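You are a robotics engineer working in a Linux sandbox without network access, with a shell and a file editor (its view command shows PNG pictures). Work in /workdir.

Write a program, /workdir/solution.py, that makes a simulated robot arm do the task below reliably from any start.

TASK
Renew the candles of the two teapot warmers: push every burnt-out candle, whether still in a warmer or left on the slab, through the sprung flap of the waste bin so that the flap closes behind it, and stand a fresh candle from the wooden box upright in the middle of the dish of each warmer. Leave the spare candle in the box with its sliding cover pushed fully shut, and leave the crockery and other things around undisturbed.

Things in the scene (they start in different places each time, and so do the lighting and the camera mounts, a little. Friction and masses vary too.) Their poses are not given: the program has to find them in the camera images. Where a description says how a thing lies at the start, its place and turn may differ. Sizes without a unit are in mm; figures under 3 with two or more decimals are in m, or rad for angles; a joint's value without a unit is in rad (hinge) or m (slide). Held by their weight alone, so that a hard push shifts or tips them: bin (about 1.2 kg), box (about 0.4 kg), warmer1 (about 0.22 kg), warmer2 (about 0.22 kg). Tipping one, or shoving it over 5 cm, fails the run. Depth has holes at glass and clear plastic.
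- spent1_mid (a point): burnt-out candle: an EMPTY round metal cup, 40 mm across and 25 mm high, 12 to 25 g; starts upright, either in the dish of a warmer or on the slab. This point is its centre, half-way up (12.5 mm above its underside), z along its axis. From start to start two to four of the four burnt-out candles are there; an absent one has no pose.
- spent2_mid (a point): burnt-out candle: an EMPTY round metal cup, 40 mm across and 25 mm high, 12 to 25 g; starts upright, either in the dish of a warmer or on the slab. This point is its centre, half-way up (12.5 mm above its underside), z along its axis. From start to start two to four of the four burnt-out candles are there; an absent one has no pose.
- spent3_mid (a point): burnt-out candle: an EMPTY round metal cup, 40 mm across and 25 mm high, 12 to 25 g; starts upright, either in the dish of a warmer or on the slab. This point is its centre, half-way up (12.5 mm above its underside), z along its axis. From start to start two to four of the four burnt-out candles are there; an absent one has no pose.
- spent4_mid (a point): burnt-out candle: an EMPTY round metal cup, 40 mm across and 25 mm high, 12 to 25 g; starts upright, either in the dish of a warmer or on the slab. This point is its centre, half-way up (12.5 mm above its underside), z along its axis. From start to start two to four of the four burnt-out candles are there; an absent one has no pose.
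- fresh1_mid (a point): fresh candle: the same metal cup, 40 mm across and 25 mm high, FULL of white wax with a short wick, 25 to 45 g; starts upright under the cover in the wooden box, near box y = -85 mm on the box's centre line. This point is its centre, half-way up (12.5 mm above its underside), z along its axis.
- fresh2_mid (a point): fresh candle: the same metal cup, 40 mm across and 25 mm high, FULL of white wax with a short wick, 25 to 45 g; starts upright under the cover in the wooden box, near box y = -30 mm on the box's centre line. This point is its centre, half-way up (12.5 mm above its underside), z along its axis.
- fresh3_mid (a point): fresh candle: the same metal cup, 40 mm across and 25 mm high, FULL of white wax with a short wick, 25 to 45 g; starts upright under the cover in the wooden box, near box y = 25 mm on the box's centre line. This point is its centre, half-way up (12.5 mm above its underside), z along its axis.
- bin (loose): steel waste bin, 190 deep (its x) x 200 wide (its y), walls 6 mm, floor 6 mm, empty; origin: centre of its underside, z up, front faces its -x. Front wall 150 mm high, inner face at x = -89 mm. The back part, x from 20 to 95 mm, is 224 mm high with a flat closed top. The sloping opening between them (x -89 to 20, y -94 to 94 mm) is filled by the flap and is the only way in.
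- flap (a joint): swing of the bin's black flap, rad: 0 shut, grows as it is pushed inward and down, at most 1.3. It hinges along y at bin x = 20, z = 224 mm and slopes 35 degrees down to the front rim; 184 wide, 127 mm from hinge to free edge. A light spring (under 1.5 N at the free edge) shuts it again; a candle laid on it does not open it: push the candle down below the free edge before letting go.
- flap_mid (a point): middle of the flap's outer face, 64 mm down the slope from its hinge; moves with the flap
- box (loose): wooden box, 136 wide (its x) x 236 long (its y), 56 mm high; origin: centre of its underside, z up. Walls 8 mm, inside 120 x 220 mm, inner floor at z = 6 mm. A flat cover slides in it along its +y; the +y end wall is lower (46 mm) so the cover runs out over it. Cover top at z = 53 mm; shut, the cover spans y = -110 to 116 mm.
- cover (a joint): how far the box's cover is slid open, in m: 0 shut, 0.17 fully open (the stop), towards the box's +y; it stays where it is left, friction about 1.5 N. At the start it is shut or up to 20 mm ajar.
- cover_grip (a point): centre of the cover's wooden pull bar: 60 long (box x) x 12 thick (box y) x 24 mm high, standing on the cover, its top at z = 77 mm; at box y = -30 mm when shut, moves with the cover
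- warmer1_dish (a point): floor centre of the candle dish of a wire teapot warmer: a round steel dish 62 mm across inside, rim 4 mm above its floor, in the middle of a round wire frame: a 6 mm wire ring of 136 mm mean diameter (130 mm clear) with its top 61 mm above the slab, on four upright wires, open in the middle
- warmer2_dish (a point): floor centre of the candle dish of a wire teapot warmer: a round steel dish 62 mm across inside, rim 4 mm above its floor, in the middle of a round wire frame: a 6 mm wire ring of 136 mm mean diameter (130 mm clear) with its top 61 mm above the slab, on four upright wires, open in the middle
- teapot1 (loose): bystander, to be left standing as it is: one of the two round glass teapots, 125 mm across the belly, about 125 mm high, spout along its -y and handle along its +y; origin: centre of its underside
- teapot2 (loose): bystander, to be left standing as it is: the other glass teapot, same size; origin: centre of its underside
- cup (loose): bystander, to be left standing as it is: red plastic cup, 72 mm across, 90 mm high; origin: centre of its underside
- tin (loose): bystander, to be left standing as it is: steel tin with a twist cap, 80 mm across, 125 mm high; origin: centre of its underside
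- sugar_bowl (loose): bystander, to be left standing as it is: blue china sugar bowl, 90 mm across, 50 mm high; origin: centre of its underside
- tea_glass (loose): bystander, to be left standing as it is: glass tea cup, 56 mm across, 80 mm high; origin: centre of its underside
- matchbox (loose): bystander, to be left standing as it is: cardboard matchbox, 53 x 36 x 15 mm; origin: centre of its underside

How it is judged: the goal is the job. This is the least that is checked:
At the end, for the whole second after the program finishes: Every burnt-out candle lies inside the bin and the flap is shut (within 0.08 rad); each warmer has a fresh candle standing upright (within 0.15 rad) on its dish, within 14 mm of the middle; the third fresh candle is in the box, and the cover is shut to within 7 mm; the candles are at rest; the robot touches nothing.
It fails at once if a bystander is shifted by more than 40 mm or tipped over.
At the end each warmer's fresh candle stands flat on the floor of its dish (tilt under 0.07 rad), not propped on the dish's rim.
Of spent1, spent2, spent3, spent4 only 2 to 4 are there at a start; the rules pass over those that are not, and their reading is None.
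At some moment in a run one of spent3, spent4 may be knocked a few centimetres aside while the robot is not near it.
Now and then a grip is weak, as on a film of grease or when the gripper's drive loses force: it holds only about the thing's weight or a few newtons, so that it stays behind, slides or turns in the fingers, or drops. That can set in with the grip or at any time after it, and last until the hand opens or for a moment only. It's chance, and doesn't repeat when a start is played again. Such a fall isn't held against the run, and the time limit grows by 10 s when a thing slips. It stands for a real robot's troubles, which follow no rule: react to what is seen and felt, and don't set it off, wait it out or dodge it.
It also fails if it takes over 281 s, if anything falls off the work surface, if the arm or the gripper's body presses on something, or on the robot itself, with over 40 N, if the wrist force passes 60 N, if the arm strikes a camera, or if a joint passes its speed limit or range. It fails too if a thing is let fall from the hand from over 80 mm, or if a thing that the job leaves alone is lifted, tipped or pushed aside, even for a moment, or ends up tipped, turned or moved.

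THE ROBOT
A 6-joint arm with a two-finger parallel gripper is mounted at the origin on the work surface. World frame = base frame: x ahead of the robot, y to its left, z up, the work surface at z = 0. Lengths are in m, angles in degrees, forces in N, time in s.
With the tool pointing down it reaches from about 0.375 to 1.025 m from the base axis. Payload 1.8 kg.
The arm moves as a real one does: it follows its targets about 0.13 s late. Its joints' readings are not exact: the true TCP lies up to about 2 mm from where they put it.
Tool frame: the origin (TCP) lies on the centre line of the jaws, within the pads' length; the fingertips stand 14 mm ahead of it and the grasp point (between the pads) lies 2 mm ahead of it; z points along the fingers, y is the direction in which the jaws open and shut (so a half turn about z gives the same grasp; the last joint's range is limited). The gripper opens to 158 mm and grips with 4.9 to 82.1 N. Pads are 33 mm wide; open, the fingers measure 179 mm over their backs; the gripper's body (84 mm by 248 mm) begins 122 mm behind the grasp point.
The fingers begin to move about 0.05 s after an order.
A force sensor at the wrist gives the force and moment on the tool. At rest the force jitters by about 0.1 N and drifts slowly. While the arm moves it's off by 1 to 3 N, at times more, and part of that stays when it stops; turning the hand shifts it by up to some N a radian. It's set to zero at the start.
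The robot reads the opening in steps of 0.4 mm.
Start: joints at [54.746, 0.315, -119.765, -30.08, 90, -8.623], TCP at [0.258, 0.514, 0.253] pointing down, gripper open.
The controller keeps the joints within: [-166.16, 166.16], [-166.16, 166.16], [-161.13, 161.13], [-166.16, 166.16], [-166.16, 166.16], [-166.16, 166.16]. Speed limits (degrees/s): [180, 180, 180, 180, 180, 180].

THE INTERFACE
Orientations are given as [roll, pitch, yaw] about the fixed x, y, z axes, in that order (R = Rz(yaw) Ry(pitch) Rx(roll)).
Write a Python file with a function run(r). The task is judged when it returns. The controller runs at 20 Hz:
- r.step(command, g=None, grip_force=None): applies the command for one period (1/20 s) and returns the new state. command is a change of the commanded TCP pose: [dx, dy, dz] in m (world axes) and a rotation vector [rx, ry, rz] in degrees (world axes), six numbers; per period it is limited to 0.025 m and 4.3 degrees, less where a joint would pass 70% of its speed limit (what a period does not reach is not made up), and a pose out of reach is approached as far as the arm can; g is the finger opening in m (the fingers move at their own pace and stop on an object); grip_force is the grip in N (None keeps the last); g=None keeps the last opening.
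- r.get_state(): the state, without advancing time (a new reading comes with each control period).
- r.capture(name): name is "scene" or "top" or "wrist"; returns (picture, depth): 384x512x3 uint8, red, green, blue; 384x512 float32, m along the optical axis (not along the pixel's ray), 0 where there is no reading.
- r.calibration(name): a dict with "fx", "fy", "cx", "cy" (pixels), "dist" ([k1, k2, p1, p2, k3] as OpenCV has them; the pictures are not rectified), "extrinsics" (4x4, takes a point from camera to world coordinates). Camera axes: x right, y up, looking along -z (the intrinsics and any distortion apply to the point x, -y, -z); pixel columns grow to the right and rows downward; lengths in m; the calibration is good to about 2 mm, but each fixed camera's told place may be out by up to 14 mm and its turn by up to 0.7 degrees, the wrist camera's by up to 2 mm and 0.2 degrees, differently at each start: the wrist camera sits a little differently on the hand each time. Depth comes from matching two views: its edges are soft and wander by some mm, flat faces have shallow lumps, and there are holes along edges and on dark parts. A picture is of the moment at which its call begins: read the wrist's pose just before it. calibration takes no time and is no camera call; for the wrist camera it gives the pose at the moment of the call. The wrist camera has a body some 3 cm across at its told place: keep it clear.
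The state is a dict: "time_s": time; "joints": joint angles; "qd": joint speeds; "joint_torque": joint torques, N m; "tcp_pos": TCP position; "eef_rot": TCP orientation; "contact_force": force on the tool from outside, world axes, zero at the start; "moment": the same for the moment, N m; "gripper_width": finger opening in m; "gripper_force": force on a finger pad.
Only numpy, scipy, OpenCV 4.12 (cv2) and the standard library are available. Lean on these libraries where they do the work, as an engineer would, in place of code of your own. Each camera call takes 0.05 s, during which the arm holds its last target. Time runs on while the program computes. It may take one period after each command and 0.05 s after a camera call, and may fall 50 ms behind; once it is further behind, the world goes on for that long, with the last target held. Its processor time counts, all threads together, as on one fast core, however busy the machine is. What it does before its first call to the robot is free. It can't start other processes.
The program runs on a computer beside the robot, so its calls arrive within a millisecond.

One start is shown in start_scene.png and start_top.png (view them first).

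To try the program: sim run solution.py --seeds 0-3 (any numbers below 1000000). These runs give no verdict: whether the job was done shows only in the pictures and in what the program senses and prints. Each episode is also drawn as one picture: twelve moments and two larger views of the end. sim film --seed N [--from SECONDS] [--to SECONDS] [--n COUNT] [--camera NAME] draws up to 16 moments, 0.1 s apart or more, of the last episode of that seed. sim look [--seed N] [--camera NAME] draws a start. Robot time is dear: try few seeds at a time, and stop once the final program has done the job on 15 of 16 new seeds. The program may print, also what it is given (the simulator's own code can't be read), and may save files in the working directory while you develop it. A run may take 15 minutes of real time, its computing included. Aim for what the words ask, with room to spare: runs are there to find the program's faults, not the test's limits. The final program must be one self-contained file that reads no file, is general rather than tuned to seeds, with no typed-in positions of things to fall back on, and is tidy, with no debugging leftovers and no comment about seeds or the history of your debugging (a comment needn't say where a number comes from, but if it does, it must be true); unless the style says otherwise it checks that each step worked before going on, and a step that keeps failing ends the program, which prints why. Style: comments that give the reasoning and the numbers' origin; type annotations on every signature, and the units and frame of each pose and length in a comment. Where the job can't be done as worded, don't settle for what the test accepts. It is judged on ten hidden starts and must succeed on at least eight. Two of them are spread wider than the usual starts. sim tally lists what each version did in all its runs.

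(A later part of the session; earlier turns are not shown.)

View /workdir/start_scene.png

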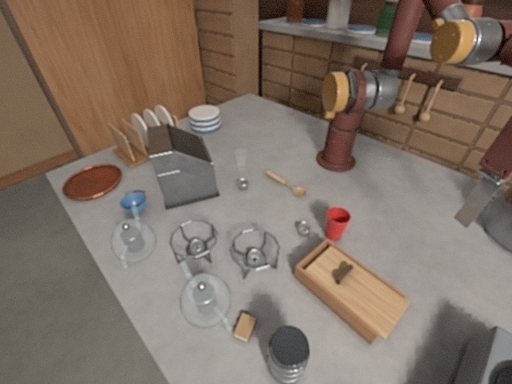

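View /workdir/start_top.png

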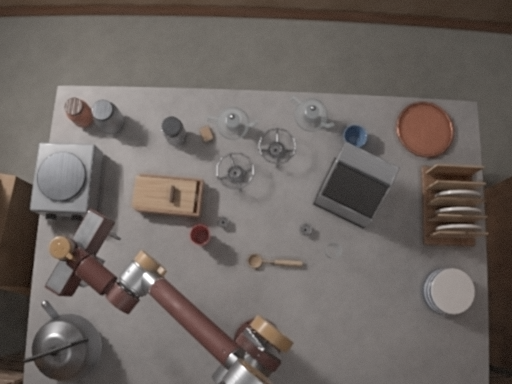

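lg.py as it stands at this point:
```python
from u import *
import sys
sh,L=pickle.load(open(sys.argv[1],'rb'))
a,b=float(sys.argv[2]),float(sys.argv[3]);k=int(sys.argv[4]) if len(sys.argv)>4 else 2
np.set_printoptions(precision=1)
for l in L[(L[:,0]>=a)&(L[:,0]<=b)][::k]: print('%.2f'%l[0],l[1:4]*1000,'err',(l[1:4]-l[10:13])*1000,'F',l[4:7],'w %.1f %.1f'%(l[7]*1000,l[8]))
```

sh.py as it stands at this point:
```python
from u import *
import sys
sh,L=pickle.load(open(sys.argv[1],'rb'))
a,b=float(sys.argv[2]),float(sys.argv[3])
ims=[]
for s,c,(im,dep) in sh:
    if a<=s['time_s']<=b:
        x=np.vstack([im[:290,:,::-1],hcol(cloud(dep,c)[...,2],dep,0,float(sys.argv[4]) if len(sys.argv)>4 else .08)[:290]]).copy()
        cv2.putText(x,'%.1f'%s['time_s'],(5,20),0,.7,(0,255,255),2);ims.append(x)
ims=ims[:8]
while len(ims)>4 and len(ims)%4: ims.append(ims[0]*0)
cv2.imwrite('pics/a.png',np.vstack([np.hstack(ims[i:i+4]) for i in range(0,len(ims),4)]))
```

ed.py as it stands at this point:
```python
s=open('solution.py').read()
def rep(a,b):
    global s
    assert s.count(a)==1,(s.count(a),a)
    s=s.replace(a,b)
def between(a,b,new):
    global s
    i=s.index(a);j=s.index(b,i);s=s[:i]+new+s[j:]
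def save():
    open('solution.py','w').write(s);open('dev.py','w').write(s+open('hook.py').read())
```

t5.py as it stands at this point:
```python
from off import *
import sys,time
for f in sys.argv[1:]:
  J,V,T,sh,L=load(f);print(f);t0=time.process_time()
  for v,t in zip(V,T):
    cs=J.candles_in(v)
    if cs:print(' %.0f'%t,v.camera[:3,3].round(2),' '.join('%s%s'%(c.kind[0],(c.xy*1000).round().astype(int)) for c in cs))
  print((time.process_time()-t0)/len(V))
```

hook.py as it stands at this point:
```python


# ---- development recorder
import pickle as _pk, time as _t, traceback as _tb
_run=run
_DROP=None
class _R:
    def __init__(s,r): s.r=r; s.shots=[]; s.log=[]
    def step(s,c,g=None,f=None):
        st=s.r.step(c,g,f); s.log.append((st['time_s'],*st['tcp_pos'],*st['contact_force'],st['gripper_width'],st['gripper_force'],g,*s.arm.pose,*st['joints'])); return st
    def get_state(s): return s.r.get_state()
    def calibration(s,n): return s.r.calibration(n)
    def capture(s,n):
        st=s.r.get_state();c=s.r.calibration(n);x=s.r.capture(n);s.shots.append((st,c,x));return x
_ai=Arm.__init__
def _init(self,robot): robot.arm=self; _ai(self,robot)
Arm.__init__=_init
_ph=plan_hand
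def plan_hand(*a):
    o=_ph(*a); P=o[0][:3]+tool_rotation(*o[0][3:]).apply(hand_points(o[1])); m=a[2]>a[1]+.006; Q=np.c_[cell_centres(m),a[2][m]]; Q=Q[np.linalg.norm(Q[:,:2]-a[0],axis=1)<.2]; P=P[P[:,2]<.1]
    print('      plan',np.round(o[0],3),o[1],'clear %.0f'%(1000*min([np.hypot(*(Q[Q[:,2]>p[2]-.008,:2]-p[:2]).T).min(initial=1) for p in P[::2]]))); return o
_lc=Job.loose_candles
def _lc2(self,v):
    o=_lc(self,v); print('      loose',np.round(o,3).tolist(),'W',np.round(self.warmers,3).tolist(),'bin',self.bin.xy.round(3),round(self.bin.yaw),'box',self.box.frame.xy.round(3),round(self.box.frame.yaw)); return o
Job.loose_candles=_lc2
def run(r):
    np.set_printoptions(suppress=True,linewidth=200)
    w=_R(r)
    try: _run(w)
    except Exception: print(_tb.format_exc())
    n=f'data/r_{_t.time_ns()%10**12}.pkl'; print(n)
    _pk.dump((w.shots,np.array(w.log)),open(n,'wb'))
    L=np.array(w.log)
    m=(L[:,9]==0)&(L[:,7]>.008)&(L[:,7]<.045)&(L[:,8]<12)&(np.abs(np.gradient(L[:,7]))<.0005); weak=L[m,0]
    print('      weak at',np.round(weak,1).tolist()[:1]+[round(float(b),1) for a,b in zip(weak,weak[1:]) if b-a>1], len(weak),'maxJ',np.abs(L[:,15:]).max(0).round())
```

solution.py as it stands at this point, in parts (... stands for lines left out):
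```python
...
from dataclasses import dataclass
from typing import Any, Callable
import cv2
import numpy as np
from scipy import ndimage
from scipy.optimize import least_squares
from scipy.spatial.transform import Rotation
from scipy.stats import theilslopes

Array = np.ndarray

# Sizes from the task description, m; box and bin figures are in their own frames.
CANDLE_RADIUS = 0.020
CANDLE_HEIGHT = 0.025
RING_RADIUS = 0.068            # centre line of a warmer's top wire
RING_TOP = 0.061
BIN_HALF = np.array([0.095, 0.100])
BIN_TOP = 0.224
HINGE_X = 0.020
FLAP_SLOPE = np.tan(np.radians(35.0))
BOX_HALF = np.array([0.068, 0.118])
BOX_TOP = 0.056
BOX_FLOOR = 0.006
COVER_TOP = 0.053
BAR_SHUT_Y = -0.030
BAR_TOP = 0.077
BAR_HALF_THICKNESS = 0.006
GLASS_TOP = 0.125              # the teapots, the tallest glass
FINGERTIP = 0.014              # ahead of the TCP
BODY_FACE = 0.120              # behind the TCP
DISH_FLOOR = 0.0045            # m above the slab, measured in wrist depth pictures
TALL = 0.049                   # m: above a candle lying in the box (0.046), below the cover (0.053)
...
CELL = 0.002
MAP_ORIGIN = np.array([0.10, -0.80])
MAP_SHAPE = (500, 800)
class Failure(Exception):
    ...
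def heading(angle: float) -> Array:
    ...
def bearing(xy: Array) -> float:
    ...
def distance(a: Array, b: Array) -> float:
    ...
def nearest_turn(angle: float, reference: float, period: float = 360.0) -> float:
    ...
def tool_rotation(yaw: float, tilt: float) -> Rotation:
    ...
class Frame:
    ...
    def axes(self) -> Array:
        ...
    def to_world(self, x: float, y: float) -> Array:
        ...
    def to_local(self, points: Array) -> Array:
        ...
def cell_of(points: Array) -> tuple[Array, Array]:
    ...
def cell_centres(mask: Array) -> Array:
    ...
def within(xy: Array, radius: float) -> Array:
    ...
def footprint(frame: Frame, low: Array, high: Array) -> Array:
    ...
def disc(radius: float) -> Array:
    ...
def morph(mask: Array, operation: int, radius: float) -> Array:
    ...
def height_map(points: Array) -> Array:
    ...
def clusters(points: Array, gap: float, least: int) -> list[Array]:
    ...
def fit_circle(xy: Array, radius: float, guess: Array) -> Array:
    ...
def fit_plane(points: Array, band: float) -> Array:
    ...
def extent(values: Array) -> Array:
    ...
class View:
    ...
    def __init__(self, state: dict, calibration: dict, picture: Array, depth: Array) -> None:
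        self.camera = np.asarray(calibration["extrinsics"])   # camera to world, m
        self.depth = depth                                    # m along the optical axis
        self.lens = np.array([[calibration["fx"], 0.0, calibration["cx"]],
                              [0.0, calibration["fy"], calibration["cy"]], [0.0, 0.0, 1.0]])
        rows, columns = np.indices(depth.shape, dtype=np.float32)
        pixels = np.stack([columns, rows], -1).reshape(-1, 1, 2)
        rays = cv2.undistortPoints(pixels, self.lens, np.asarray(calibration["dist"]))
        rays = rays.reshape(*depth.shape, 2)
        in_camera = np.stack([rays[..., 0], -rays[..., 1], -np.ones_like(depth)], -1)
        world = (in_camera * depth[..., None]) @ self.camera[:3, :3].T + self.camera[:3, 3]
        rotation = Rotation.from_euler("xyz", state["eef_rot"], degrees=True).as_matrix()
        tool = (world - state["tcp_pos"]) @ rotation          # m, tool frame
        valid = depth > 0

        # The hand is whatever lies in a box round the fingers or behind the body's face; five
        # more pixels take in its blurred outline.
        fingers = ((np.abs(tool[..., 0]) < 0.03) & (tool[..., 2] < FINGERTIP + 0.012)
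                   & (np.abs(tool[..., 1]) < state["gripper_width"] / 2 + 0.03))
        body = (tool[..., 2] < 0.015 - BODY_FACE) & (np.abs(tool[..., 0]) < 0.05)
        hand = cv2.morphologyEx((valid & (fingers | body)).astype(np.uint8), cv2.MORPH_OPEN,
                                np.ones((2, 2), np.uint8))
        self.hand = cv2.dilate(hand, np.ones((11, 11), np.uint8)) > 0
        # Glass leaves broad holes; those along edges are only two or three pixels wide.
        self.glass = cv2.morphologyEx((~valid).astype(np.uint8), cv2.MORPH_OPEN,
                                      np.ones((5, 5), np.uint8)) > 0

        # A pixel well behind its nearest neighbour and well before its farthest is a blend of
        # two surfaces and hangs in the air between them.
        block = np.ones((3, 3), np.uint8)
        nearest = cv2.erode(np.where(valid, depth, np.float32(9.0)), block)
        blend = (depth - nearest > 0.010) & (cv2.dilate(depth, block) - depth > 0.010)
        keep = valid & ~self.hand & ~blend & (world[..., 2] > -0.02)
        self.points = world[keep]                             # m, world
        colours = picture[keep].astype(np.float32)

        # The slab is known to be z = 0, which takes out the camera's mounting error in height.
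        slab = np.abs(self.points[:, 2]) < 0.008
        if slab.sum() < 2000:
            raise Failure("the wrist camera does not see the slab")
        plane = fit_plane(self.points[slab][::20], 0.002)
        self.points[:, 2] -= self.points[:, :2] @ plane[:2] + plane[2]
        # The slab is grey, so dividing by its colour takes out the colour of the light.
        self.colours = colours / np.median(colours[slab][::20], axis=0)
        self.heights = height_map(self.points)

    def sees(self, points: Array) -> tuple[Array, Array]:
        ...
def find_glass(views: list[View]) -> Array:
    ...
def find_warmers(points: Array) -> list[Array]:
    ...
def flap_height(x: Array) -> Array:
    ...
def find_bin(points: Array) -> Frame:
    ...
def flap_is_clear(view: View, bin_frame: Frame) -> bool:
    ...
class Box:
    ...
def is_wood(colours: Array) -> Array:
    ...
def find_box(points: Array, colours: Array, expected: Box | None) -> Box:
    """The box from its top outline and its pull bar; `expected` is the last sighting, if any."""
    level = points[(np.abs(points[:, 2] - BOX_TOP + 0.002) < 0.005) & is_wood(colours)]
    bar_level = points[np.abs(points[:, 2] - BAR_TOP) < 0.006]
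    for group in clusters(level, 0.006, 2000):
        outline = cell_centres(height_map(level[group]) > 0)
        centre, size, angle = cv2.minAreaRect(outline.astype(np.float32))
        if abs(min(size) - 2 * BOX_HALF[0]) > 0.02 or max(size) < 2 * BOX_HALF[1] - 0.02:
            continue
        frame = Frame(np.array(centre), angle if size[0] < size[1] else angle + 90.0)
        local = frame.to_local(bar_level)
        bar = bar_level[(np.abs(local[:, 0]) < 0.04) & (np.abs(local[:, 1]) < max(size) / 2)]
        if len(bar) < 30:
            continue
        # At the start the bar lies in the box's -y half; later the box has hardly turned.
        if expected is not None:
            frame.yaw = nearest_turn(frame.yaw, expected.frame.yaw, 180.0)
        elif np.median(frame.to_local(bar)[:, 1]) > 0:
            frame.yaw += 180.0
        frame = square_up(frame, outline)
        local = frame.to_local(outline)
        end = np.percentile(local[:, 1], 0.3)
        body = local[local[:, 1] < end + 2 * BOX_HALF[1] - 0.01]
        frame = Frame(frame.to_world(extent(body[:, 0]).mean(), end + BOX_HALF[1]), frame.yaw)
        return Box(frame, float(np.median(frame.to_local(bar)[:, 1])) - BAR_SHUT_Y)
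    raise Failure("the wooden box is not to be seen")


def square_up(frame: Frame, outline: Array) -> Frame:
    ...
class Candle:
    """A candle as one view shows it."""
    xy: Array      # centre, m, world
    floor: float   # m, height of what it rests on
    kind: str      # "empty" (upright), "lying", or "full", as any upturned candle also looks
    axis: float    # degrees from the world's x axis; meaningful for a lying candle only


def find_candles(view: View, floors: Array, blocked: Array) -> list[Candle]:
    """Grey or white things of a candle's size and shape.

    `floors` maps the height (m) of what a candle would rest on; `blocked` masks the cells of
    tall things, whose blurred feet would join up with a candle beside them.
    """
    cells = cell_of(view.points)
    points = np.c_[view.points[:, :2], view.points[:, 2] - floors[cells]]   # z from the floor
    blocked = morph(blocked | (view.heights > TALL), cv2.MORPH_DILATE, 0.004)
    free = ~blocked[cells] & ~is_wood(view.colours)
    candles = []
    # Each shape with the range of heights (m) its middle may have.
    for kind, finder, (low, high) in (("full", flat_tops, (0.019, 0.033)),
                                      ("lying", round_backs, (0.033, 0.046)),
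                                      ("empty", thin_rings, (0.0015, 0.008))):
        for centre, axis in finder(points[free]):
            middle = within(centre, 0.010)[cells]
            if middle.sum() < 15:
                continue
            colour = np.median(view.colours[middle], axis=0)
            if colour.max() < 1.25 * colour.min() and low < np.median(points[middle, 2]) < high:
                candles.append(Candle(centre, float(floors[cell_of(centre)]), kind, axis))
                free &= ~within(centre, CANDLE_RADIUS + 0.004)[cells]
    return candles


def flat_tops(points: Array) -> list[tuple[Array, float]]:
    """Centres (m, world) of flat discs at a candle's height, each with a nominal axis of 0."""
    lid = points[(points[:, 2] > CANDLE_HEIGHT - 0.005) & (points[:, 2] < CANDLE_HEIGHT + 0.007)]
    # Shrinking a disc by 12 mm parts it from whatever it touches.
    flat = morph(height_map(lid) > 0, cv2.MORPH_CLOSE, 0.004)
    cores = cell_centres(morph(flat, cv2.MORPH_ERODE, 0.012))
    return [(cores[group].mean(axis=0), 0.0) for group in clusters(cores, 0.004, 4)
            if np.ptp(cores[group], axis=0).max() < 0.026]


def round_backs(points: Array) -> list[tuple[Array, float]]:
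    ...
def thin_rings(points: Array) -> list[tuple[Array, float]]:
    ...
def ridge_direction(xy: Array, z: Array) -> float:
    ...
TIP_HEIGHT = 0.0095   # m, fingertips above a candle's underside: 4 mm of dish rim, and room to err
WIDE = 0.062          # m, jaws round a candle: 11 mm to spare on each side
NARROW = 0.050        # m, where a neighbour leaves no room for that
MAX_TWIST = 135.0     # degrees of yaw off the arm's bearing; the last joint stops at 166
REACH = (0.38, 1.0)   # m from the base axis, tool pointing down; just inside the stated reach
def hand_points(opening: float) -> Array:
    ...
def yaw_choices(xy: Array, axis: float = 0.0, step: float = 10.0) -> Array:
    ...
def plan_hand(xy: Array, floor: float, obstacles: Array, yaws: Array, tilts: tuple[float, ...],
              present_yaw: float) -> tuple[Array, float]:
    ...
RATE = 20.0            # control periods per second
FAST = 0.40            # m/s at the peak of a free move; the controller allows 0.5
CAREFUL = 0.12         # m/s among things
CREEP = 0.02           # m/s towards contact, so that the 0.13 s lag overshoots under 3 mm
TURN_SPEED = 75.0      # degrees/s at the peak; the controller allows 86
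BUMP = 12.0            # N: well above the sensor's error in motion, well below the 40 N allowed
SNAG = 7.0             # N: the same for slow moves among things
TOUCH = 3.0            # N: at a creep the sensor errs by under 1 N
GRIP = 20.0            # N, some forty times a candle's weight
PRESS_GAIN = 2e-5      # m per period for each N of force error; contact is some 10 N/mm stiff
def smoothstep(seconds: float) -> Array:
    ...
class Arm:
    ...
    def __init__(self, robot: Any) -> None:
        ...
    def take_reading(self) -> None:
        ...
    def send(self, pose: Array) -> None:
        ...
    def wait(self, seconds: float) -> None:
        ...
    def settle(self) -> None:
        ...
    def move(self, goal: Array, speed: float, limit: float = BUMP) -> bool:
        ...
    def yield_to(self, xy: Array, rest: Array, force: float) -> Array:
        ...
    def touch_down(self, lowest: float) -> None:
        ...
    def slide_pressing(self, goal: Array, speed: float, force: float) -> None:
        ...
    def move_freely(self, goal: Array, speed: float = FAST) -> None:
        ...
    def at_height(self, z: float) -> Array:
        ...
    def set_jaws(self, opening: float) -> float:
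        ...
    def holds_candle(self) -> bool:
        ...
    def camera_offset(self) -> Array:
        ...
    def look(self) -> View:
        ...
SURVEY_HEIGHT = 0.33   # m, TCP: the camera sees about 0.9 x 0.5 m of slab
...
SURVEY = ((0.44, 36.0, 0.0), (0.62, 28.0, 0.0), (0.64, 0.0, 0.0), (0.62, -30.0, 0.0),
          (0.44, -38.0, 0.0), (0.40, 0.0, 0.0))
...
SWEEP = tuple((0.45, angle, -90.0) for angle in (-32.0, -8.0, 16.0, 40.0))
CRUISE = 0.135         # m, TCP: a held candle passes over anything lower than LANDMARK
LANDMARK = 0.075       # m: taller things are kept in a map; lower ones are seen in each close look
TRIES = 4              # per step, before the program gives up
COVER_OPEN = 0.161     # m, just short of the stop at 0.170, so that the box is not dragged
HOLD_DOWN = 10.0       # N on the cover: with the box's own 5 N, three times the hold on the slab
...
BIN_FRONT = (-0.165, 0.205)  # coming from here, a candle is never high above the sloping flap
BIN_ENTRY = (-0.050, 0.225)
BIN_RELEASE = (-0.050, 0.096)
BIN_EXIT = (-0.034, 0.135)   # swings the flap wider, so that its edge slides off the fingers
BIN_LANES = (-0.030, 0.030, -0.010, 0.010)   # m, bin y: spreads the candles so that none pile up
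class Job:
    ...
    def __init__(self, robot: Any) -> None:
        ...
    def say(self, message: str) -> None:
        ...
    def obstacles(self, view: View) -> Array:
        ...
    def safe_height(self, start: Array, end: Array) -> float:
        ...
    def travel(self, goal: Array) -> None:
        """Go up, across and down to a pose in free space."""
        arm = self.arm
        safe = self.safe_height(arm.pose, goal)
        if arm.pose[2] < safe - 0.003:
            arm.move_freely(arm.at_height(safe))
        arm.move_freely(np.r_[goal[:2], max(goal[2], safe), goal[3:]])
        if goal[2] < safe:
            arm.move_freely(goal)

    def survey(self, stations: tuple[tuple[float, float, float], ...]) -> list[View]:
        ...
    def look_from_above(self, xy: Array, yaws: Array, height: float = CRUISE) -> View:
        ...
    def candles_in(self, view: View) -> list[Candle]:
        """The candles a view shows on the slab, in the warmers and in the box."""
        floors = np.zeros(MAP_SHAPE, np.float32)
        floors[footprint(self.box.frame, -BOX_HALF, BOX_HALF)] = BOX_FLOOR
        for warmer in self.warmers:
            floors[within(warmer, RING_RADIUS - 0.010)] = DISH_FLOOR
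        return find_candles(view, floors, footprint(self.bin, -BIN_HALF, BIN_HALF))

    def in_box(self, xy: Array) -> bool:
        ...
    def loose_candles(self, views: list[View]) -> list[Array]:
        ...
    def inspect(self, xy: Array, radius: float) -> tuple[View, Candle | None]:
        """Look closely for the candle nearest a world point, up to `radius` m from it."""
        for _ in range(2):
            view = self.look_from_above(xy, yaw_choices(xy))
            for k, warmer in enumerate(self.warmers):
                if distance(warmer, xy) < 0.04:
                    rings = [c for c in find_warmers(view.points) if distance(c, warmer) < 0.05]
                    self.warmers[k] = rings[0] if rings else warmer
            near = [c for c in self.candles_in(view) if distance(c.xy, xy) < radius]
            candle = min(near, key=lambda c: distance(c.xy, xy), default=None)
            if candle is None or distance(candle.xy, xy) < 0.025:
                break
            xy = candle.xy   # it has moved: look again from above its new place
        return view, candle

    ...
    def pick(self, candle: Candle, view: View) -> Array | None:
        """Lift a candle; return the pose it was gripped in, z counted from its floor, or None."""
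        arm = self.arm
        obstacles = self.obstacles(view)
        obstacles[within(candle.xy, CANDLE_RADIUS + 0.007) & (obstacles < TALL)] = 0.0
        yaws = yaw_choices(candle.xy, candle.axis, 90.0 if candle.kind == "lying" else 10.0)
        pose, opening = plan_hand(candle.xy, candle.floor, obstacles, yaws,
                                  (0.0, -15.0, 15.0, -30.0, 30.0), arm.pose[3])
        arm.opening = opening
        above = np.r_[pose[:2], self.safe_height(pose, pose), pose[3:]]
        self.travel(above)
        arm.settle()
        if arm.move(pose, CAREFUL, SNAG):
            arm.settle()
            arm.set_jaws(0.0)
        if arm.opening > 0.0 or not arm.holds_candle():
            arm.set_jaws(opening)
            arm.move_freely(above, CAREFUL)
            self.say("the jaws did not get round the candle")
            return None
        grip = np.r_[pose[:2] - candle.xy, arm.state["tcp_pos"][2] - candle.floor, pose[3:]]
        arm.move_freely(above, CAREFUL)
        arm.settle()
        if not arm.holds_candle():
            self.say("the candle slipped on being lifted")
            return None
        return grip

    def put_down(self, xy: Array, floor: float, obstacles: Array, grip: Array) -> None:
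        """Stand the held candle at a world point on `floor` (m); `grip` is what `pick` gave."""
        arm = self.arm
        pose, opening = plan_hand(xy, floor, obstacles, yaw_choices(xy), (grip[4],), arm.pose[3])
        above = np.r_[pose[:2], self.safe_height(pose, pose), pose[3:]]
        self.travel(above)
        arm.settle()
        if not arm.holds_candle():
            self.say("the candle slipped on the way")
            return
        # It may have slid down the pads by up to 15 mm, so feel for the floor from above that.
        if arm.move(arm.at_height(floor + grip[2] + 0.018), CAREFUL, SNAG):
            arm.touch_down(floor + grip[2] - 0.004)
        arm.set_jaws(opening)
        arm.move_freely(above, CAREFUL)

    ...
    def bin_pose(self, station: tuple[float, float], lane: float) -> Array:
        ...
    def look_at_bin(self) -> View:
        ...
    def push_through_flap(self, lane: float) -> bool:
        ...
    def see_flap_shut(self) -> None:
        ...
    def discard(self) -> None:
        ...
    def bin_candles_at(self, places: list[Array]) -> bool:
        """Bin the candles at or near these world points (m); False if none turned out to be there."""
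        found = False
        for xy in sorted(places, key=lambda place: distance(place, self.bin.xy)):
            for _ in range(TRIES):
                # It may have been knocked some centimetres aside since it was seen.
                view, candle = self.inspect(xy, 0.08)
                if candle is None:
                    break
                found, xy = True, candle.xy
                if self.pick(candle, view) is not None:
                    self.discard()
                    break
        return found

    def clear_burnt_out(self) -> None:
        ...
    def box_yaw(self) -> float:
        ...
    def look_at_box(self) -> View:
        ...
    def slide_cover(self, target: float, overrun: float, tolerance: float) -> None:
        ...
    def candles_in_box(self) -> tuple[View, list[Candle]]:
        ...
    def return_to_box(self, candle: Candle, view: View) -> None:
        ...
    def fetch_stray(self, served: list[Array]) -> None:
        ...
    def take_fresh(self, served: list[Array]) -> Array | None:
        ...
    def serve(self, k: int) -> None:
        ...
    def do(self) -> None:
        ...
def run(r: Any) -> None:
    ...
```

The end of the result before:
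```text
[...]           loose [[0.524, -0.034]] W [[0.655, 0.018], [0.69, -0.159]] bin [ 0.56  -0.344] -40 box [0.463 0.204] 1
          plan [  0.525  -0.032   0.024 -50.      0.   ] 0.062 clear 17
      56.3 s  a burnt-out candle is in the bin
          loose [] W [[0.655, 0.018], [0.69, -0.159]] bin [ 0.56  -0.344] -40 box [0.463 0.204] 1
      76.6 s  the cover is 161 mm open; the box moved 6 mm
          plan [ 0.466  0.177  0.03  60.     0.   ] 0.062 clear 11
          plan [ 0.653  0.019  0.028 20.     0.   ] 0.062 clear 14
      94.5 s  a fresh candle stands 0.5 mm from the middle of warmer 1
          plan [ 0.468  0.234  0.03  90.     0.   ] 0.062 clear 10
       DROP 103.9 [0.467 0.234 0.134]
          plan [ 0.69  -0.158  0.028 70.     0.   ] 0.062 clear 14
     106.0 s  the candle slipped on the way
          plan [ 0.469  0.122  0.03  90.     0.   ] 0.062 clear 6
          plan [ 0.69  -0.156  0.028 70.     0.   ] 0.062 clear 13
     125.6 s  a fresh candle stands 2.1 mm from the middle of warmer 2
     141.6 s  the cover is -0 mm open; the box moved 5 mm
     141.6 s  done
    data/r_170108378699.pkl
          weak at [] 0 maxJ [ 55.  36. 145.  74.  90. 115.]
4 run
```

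```bash
cd /workdir; sim film --seed 15 --from 96.6 --to 104 --n 8 --camera wrist; ls -t pics | head -6; rm data/r_244724114645.pkl; python3 lg.py data/r_169333248274.pkl 118 126 5; python3 sh.py data/r_176207547708.pkl 68 69 .12
```

```text
picture: /workdir/pics/part_3_15.png
part_3_15.png
film_30_17.png
film_30_16.png
film_30_15.png
film_30_14.png
a.png
118.02 [546.4 317.5  30. ] err [0.4 0.3 0.5] F [-0.6 -0.1 -1. ] w 39.6 20.0
118.27 [545.1 316.9  31.7] err [-0.9 -0.3 -7.3] F [-0.9 -0.6 -3.6] w 39.6 20.0
118.52 [543.1 316.3  52.4] err [-2.9 -0.9 -9.8] F [ 0.1  0.7 -1.9] w 39.6 20.0
118.77 [545.3 317.1  82.6] err [-0.7 -0.1 -8.4] F [ 0.1 -0.3 -1. ] w 39.6 20.0
119.02 [545.8 317.4 110.8] err [-0.2  0.1 -6.6] F [-0.6  0.3 -1.7] w 39.6 20.0
119.27 [546.  317.5 130.3] err [ 0.   0.2 -3. ] F [-0.2 -0.4 -1.3] w 39.6 20.0
119.52 [545.6 317.1 134.6] err [-0.4 -0.1 -0.4] F [-1.  -0.  -1.5] w 39.6 20.0
119.77 [545.5 317.  134.7] err [-1.5  5.2 -0.3] F [-0.9  0.9 -2.2] w 39.6 20.0
120.02 [552.2 282.6 135.8] err [-4.8 22.7  0.8] F [-2.2  3.3 -2. ] w 39.6 20.0
120.27 [568.5 204.3 136.4] err [-5.  30.4  1.4] F [-1.5 -0.8 -0.1] w 39.6 20.0
120.52 [587.3 110.4 136.7] err [-4.3 30.4  1.7] F [-0.4  0.1 -1.5] w 39.6 20.0
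120.77 [602.   26.9 138.3] err [-4.1 22.4  3.3] F [ 0.3 -1.4 -1.7] w 39.6 20.0
121.02 [612.2 -20.2 139.4] err [0.2 6.4 4.4] F [ 0.1 -1.7 -1.2] w 39.6 20.0
121.27 [611.9 -25.  136.2] err [-0.1  1.6  1.2] F [-1.  -0.2 -1.9] w 39.6 20.0
121.52 [612.  -26.1 135.3] err [-0.   0.5  0.3] F [-0.9 -0.  -1.6] w 39.6 20.0
121.77 [612.  -26.6 135. ] err [0.  0.  0.5] F [-0.7 -0.1 -1.4] w 39.6 20.0
122.02 [614.3 -27.1 127.6] err [ 2.3 -0.5  7.5] F [ 0.  -0.8 -0.6] w 39.6 20.0
122.27 [612.3 -26.6 101.5] err [ 0.3 -0.   7.8] F [-1.7 -0.7 -1.9] w 39.6 20.0
122.52 [612.  -26.7  73.1] err [ 0.  -0.1  7. ] F [-0.6  0.5 -1.7] w 39.6 20.0
122.77 [611.8 -26.5  51.8] err [-0.2  0.1  3.3] F [ 0.1  0.3 -1.8] w 39.6 20.0
123.02 [612.4 -26.5  47. ] err [0.4 0.1 0.4] F [-0.7  0.1 -1.4] w 39.6 20.0
123.27 [612.5 -26.6  47.1] err [ 0.5 -0.   0.8] F [-0.7 -0.1 -1.4] w 39.6 20.0
123.52 [611.9 -26.4  44.9] err [-0.1  0.2  0.9] F [-0.8  0.1 -1.5] w 39.6 20.0
123.77 [612.  -26.5  41.2] err [-0.   0.1  1.3] F [-0.8 -0.2 -1.5] w 39.6 20.0
124.02 [612.  -26.5  36.4] err [-0.   0.1  1.4] F [-1.  -0.3 -1.7] w 39.6 20.0
124.27 [612.  -26.5  31.6] err [0.  0.1 1.4] F [-0.7 -0.1 -1.7] w 39.6 20.0
124.52 [614.9 -27.1  31.3] err [ 2.9 -0.5  1.9] F [-1.6  0.2  8.8] w 39.6 20.0
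124.77 [614.8 -27.1  31.3] err [ 2.8 -0.5 -0. ] F [-1.6  0.2  9.1] w 39.6 20.0
125.02 [614.1 -26.9  31.3] err [ 2.1 -0.3 -1.2] F [0.4 0.3 3.3] w 39.6 20.0
125.27 [611.3 -26.3  31.4] err [-0.7  0.2 -1.7] F [-0.5 -0.2 -1.3] w 39.6 20.0
125.52 [611.3 -26.3  32.6] err [-0.7  0.3 -0.6] F [-0.8  0.  -1.7] w 39.6 20.0
125.77 [611.5 -26.4  33. ] err [-0.4  0.2 -0.2] F [-0.6  0.  -1.2] w 55.7 0.0
```

View /workdir/pics/part_3_15.png

View /workdir/pics/film_30_15.png

View /workdir/pics/a.png

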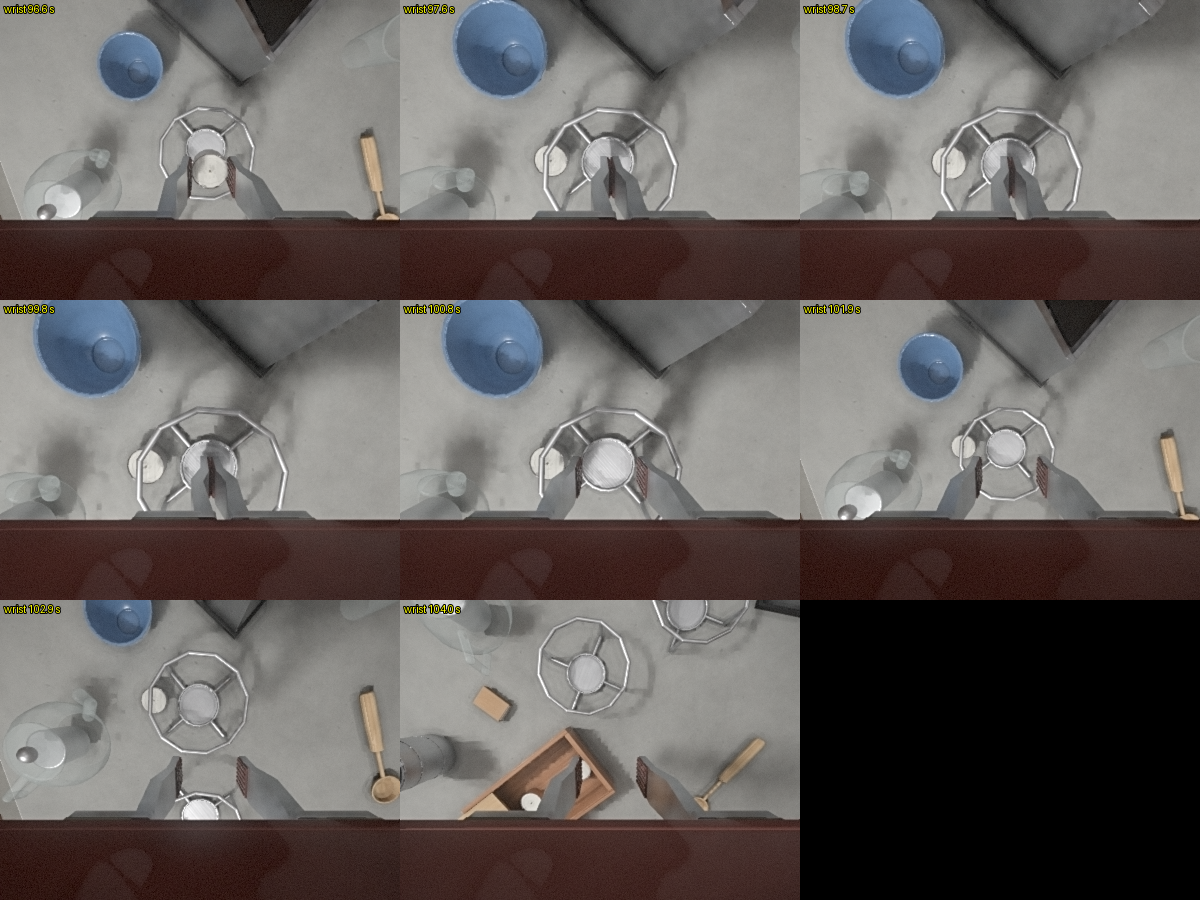

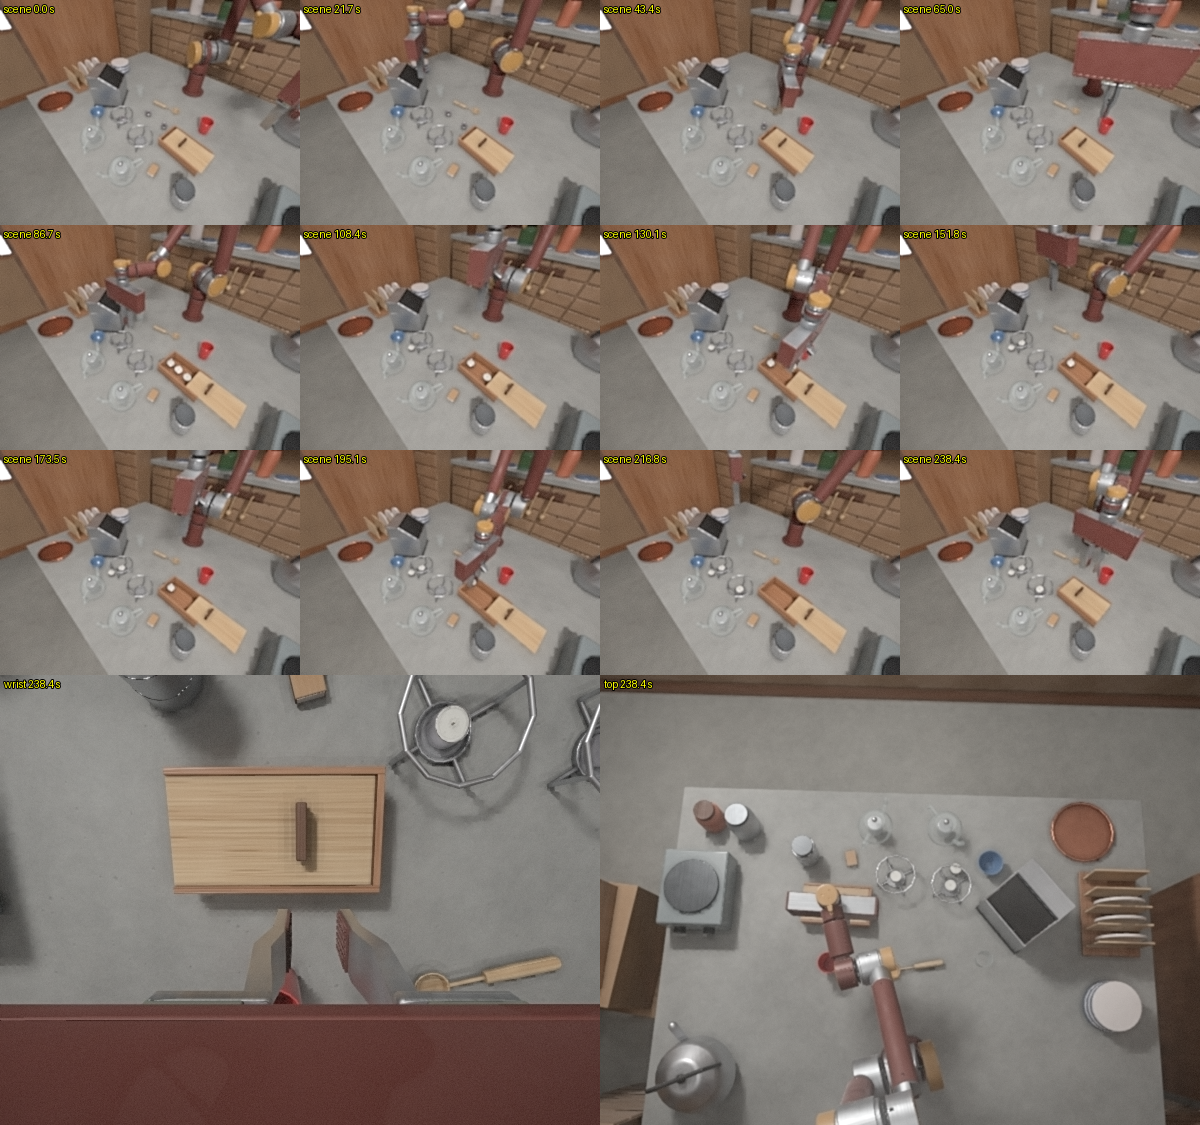

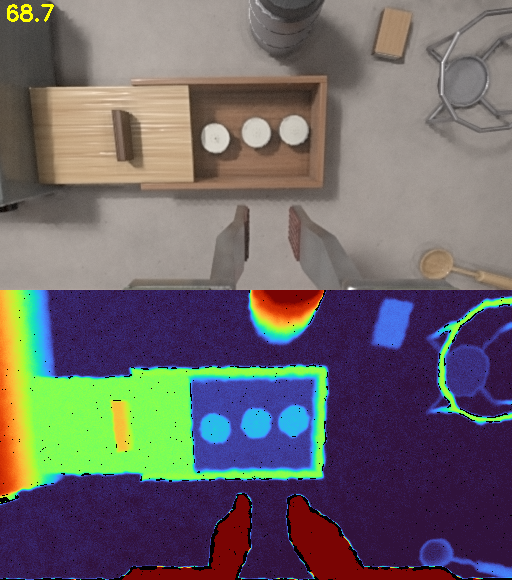

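```bash
cd /workdir; python3 - <<'E'
from ed import *
rep("""    bar_level = points[np.abs(points[:, 2] - BAR_TOP) < 0.006]
""","""    # Points at the bar's height that are not on the side of something taller.
    taller = morph(height_map(points) > BAR_TOP + 0.012, cv2.MORPH_DILATE, 0.010)
    bar_level = points[(np.abs(points[:, 2] - BAR_TOP) < 0.006) & ~taller[cell_of(points)]]
""")
rep("(np.abs(local[:, 1]) < max(size) / 2)]","(np.abs(local[:, 1]) < BOX_HALF[1] - 0.02)]")
rep("""        if len(bar) < 30:
""","""        if len(bar) < 30:   # the bar is never far from the middle of box and cover together
""")
rep('''        keep = valid & ~self.hand & ~blend & (world[..., 2] > -0.02)
''','''        keep = valid & ~self.hand & ~blend & (world[..., 2] > -0.02)
        # Within three pixels of something tall, what lies behind it reads too high.
        tall = (valid & (world[..., 2] > TALL)).astype(np.uint8)
        self.fringe = cv2.dilate(tall, cv2.getStructuringElement(cv2.MORPH_ELLIPSE, (7, 7)))[keep] > 0
''')
rep('''    `floors` maps the height (m) of what a candle would rest on; `blocked` masks the cells of
    tall things, whose blurred feet would join up with a candle beside them.
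''','''    `floors` maps the height (m) of what a candle would rest on; `wires` masks the cells under
    the warmers' rings, the only tall things that a candle can get beneath.
''')
rep("def find_candles(view: View, floors: Array, blocked: Array)","def find_candles(view: View, floors: Array, wires: Array)")
rep('''    blocked = morph(blocked | (view.heights > TALL), cv2.MORPH_DILATE, 0.004)
    free = ~blocked[cells] & ~is_wood(view.colours)
''','''    walls = morph((view.heights > TALL) & ~wires, cv2.MORPH_DILATE, 0.004)
    free = ~walls[cells] & ~view.fringe & ~is_wood(view.colours)
''')
rep("middle = within(centre, 0.010)[cells]\n","middle = within(centre, 0.012)[cells] & ~view.fringe\n")
rep('''    # Shrinking a disc by 12 mm parts it from whatever it touches.
    flat = morph(height_map(lid) > 0, cv2.MORPH_CLOSE, 0.004)''','''    # Closing bridges the strip a wire hides; shrinking by 12 mm parts a disc from its neighbours.
    flat = morph(height_map(lid) > 0, cv2.MORPH_CLOSE, 0.008)''')
rep('''        for warmer in self.warmers:
            floors[within(warmer, RING_RADIUS - 0.010)] = DISH_FLOOR
        return find_candles(view, floors, footprint(self.bin, -BIN_HALF, BIN_HALF))''','''        wires = np.zeros(MAP_SHAPE, bool)
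        for warmer in self.warmers:
            floors[within(warmer, DISH_RADIUS + 0.003)] = DISH_FLOOR
            wires |= within(warmer, RING_RADIUS + 0.012)
        return find_candles(view, floors, wires)''')
rep("RING_TOP = 0.061\n","RING_TOP = 0.061\nDISH_RADIUS = 0.031\n")
save()
E
cat > stage.py <<'E'

def _stage(J,rng):
    arm=J.arm
    slab=[p for p in J.burnt_out if min(distance(p,w) for w in J.warmers)>.05]
    k=int(np.argmin([np.linalg.norm(w) for w in J.warmers]))
    v,_=J.inspect(J.warmers[k],.01); w=J.warmers[k]
    q=v.points;d=q[:,:2]-w;r=np.hypot(*d.T);m=(r>.04)&(r<.055)&(q[:,2]>.004)&(q[:,2]<.01)
    a=np.degrees(np.angle(np.exp(4j*np.arctan2(d[m,1],d[m,0])).sum()))/4+45
    O=J.obstacles(v)
    cands=[a+90*i for i in range(4)]
    cands=[c for c in cands if (O[within(w+.125*heading(c),.045)]<.03).all()]
    a=max(cands,key=lambda c:-heading(c)@w)+rng.uniform(-8,8);u=heading(a)
    v2,c=J.inspect(slab[0],.08);g=J.pick(c,v2)
    if g is None: v2,c=J.inspect(slab[0],.08);g=J.pick(c,v2)
    O[within(slab[0],.03)]=0
    J.put_down(w+.105*u,0,O,g)
    yaw=yaw_choices(w,a,180)[0];rc=rng.uniform(.057,.08);arm.opening=.01
    P=lambda r,z:np.r_[w+r*u,z,yaw,0]
    J.travel(P(.146,.135));arm.settle();arm.move(P(.146,.024),.1);arm.move(P(rc+.036,.024),.05);arm.settle();arm.move(P(.11,.024),.1);arm.move(P(.11,.135),.2)
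    print('   STAGED',(w+rc*u).round(3),'rc',round(rc,3),arm.state['time_s'])
_do=Job.do
def _do2(J):
    _stage(J,np.random.default_rng(int(abs(J.bin.yaw)*1e3)))
    _do(J)
Job.do=_do2
E
python3 - <<'E'
from ed import *
rep('''    def put_down(''','''    def draw_out(self, candle: Candle, view: View, warmer: Array) -> None:
        """Bring a candle out from under the ring of the warmer at a world point (m).

        The shut fingers push it outwards as far as the ring lets them, which leaves it 80 mm from
        the middle; then the jaws take it by its outer half and drag it clear.
        """
        arm = self.arm
        self.say("a candle is under a warmer's ring: drawing it out")
        radius = distance(candle.xy, warmer)
        outward = (candle.xy - warmer) / radius
        obstacles = self.obstacles(view)
        obstacles[(within(warmer, RING_RADIUS + 0.01) | within(candle.xy, 0.03)) & (obstacles < TALL)] = 0.0
        # Distances of the TCP from the middle, m: the pads reach 16.5 mm to either side of it and
        # the wire spans 63 to 71 mm.
        behind, rake_end, grasp, clear = radius - 0.042, 0.043, max(radius, 0.090), 0.112
        pose, opening = plan_hand(warmer + clear * outward, 0.003, obstacles,
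                                  yaw_choices(warmer, bearing(outward), 180.0), (0.0,), arm.pose[3])
        strokes = [(0.010, 0.010, behind, rake_end)] if behind < rake_end - 0.004 else []
        for jaws, stroke_jaws, start, end in strokes + [(NARROW, 0.0, grasp, clear)]:
            arm.opening = jaws
            self.travel(np.r_[warmer + start * outward, CRUISE, pose[3:]])
            arm.settle()
            if arm.move(arm.at_height(pose[2]), CAREFUL / 2, SNAG):
                arm.set_jaws(stroke_jaws)
                arm.move(np.r_[warmer + end * outward, pose[2] + 0.001, pose[3:]], 2 * CREEP, SNAG)
                arm.settle()
                arm.set_jaws(jaws)
            arm.move_freely(arm.at_height(CRUISE), CAREFUL)

    def put_down(''')
rep('''        arm = self.arm
        obstacles = self.obstacles(view)
        obstacles[within(candle.xy, CANDLE_RADIUS + 0.007)''','''        arm = self.arm
        warmer = min(self.warmers, key=lambda xy: distance(xy, candle.xy))
        if DISH_RADIUS + 0.012 < distance(warmer, candle.xy) < RING_RADIUS + CANDLE_RADIUS + 0.006:
            self.draw_out(candle, view, warmer)
            return None
        obstacles = self.obstacles(view)
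        obstacles[within(candle.xy, CANDLE_RADIUS + 0.007)''')
rep("                if distance(warmer, xy) < 0.04:","                if distance(warmer, xy) < 0.10:")
rep("""        for xy in sorted(places, key=lambda place: distance(place, self.bin.xy)):
""","""        # The dishes come first: drawing a candle out from under a ring needs an empty dish.
        for xy in sorted(places, key=lambda place: min(distance(place, w) for w in self.warmers)):
""")
save()
s=open('hook.py').read().replace("_pk.dump((w.shots,","w.shots=[(a,b,(c[0],c[1])) for a,b,c in w.shots[:60]]; _pk.dump((w.shots,");open('hook.py','w').write(s);save()
E
python3 t5.py data/r_498402281831.pkl data/r_445637363755.pkl data/r_848935098755.pkl data/r_906211723063.pkl
cat dev.py stage.py > devs.py; sim run devs.py --seeds 16-17 | grep -v drawn
```

```text
data/r_498402281831.pkl
 2 [0.43 0.29 0.55] e[400 123] e[553 -91]
 3 [0.6  0.34 0.54] e[555 -87]
 5 [0.71 0.01 0.55] e[557 -90] e[ 593 -268]
 6 [ 0.62 -0.31  0.54] e[560 -91] e[ 594 -270]
 8 [ 0.44 -0.26  0.54] e[ 384 -188] e[407 121] e[559 -93] e[ 595 -270]
 9 [0.47 0.01 0.54] e[ 383 -189] e[403 124] e[557 -93] e[ 591 -269]
 12 [ 0.43 -0.41  0.49] e[ 386 -190] e[561 -96] e[ 594 -271]
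 14 [ 0.59 -0.27  0.35] e[560 -92] e[ 594 -269]
 30 [ 0.43 -0.42  0.49] e[561 -95]
 32 [ 0.38 -0.19  0.35] e[ 383 -190] e[558 -93]
 47 [ 0.43 -0.42  0.49] e[562 -95] e[ 727 -324]
 50 [ 0.56 -0.09  0.35] e[558 -91]
 67 [0.4  0.12 0.35] e[353 100]
 70 [0.42 0.28 0.54] e[352  98]
 76 [ 0.44 -0.26  0.54] e[358  97]
 78 [0.47 0.01 0.54] e[353  99]
 79 [0.49 0.27 0.4 ] e[354 100]
 89 [0.48 0.27 0.4 ] f[477 328] f[482 266] f[482 213] e[354 100]
 93 [0.48 0.27 0.4 ] f[477 328] f[482 214] f[482 266] e[354 100]
 108 [ 0.55 -0.09  0.35] f[549 -93] e[356  98]
 112 [0.48 0.27 0.4 ] f[477 327] f[482 213]
 126 [ 0.6  -0.26  0.35] f[551 -94] f[ 596 -263]
 130 [0.48 0.27 0.4 ] f[482 214]
 130 [0.48 0.27 0.4 ] f[482 213] e[353 100]
 141 [0.48 0.27 0.4 ] e[354 101]
0.03248620558064517
data/r_445637363755.pkl
 2 [0.43 0.29 0.55] e[549  59]
 3 [0.6  0.34 0.54] e[548  62]
 5 [0.71 0.01 0.55] e[550  64] e[ 571 -246]
 6 [ 0.62 -0.31  0.54] e[555  61] e[ 572 -247]
 8 [ 0.44 -0.26  0.54] e[ 376 -200] e[553  60] e[ 572 -249]
 10 [0.47 0.01 0.54] e[ 374 -199] e[552  60] e[ 571 -247]
 12 [ 0.43 -0.39  0.49] e[ 379 -200] e[555  57] e[ 573 -250]
 14 [ 0.57 -0.25  0.35] e[ 571 -248]
 22 [ 0.57 -0.25  0.49] e[ 378 -197] e[556  62] e[ 573 -245]
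 24 [ 0.38 -0.2   0.39] e[ 445 -216] e[ 573 -248]
 26 [ 0.45 -0.22  0.44] e[ 444 -215] e[ 574 -248]
 28 [0.55 0.06 0.35] e[551  63]
0.036358707000000066
data/r_848935098755.pkl
 2 [0.43 0.29 0.55] e[421 -76] e[515 110] e[ 532 -103]
 3 [0.6  0.34 0.54] e[515 112] e[ 533 -102]
 5 [0.71 0.01 0.55] e[515 116]
 6 [ 0.62 -0.31  0.54] e[519 115] e[ 536 -101]
 8 [ 0.44 -0.26  0.54] e[422 -74] e[518 113] e[ 536 -103]
 9 [0.47 0.01 0.54] e[419 -76] e[517 113] e[ 534 -106]
 12 [ 0.39 -0.29  0.49] e[423 -74] e[517 113] e[ 536 -103]
 14 [ 0.43 -0.08  0.35] e[420 -73] e[516 114] e[ 534 -103]
 24 [ 0.39 -0.29  0.49] e[517 113] e[ 536 -103]
 26 [ 0.54 -0.11  0.35] f[ 293 -224] e[518 114] e[ 534 -102]
 41 [ 0.39 -0.29  0.49] f[ 278 -197] e[517 112]
 43 [0.52 0.11 0.35] e[513 115]
 58 [ 0.39 -0.29  0.49] f[ 276 -197]
 81 [0.42 0.28 0.4 ] f[411 233] f[421 336] f[422 281]
 82 [0.51 0.12 0.35] f[413 234] f[425 338] f[426 282]
 84 [0.42 0.28 0.4 ] f[411 233] f[422 336] f[423 280]
 97 [0.51 0.11 0.35] f[414 234] f[425 338] f[514 112]
 102 [0.42 0.28 0.4 ] f[411 233] f[421 336] f[511 112]
 116 [ 0.53 -0.1   0.35] f[ 531 -103]
 119 [0.42 0.28 0.4 ] f[422 337] f[512 113]
 119 [0.42 0.28 0.4 ] f[422 337] f[511 112]
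 129 [0.42 0.28 0.4 ] f[511 112]
0.03327050743333334
data/r_906211723063.pkl
 2 [0.43 0.29 0.55] e[419 -90] e[443 -22] e[ 518 -187] e[567   7]
 3 [0.6  0.34 0.54] e[569   9]
 5 [0.71 0.01 0.55] e[ 520 -184]
 6 [ 0.62 -0.31  0.54] e[ 521 -184] e[573   8]
 8 [ 0.44 -0.26  0.54] e[421 -91] e[445 -23] e[ 522 -187] e[571   8]
 10 [0.47 0.01 0.54] e[419 -93] e[442 -23] e[ 520 -189] e[570   6]
 12 [ 0.49 -0.4   0.49] e[424 -91] e[ 523 -187] e[571   8]
 15 [ 0.52 -0.19  0.35] e[445 -23] e[ 519 -185] e[570   7]
 24 [ 0.49 -0.4   0.49] e[424 -92] e[571   7] e[595 -20]
 26 [ 0.43 -0.09  0.35] e[418 -92] e[443 -22] e[568   7]
 42 [ 0.49 -0.4   0.49] e[571   7]
 44 [ 0.44 -0.02  0.35] e[442 -22] e[568   7]
 58 [ 0.49 -0.4   0.49] e[571   7]
 61 [0.57 0.   0.35] e[567   9]
 96 [0.39 0.22 0.4 ] f[387 168] f[394 223] f[400 278]
 101 [0.39 0.22 0.4 ] f[388 169] f[395 222] f[402 278]
 111 [ 0.52 -0.19  0.35] l[502 -95]
 113 [0.39 0.22 0.4 ] f[387 169] f[402 278] l[497 -96]
 115 [0.43 0.28 0.54] f[389 171] f[400 279] l[500 -95]
 116 [0.6  0.34 0.54] f[404 281]
 119 [ 0.62 -0.31  0.54] l[504 -96]
 121 [ 0.44 -0.26  0.54] l[499 -96]
 123 [0.47 0.01 0.54] f[391 171] f[404 278] l[499 -96]
 125 [ 0.5  -0.1   0.35] l[501 -97]
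 126 [0.39 0.22 0.4 ] f[388 169] f[401 278] l[498 -94]
 144 [0.39 0.22 0.4 ] f[388 170] f[401 278] l[393 224]
 161 [ 0.52 -0.19  0.35] f[ 522 -189]
 162 [0.56 0.01 0.35] f[ 521 -188] l[397 229]
 164 [0.39 0.22 0.4 ] f[401 278] l[394 224]
 179 [0.57 0.01 0.35] f[570  14]
 182 [0.39 0.22 0.4 ] l[393 224]
 182 [0.39 0.22 0.4 ] l[393 224]
0.03013046272727271
seed 16: ran (159.19 s, 1.84 s of it while the program computed)
  peaks (forces smoothed over 0.04 s; joint_speed as a share of its limit): {'wrist_N': 11.81, 'joint_speed': 0.49}
  printed:
          loose [[0.421, -0.014], [0.466, 0.105]] W [[0.604, -0.203], [0.613, -0.026]] bin [ 0.502 -0.389] -40 box [0.549 0.292] 5
          plan [  0.423  -0.013   0.024 -40.      0.   ] 0.062 clear 38
          plan [  0.517   0.022   0.024 -30.      0.   ] 0.062 clear 7
       STAGED [0.549 0.006] rc 0.069 34.0917
          plan [  0.465   0.104   0.024 -30.      0.   ] 0.062 clear 24
      47.7 s  a burnt-out candle is in the bin
          loose [[0.547, 0.008]] W [[0.604, -0.203], [0.611, -0.025]] bin [ 0.502 -0.389] -40 box [0.549 0.292] 5
      57.2 s  a candle is under a warmer's ring: drawing it out
          plan [  0.512   0.026   0.027 -27.935   0.   ] 0.062 clear 31
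          plan [  0.524   0.019   0.024 -30.      0.   ] 0.062 clear 17
      82.8 s  a burnt-out candle is in the bin
          loose [] W [[0.604, -0.203], [0.61, -0.027]] bin [ 0.502 -0.389] -40 box [0.549 0.292] 5
     103.4 s  the cover is 158 mm open; the box moved 5 mm
          plan [  0.559   0.27    0.03  -80.      0.   ] 0.05 clear 12
          plan [   0.602   -0.202    0.028 -110.       0.   ] 0.062 clear 13
     123.0 s  a fresh candle stands 1.5 mm from the middle of warmer 1
          plan [  0.549   0.318   0.03  -80.      0.   ] 0.062 clear 8
          plan [   0.611   -0.024    0.028 -100.       0.   ] 0.062 clear 14
     142.1 s  a fresh candle stands 2.0 mm from the middle of warmer 2
     157.8 s  the cover is 0 mm open; the box moved 6 mm
     157.8 s  done
    data/r_453246993118.pkl
          weak at [68.1, 115.7] 15 maxJ [ 55.  31. 153.  80.  90. 106.]
seed 17: stopped at 30.79 s: the force at the wrist passed 60 N (30.79 s, 0.85 s of it while the program computed)
  peaks (forces smoothed over 0.04 s; joint_speed as a share of its limit): {'wrist_N': 60.1, 'joint_speed': 0.29}
  printed:
          loose [[0.481, -0.186], [0.685, -0.157]] W [[0.655, 0.018], [0.692, -0.16]] bin [ 0.56  -0.344] -40 box [0.463 0.204] 1
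          plan [  0.48   -0.186   0.024 -40.      0.   ] 0.062 clear 51
          plan [  0.564   0.076   0.024 -30.      0.   ] 0.062 clear 12
2 run
```

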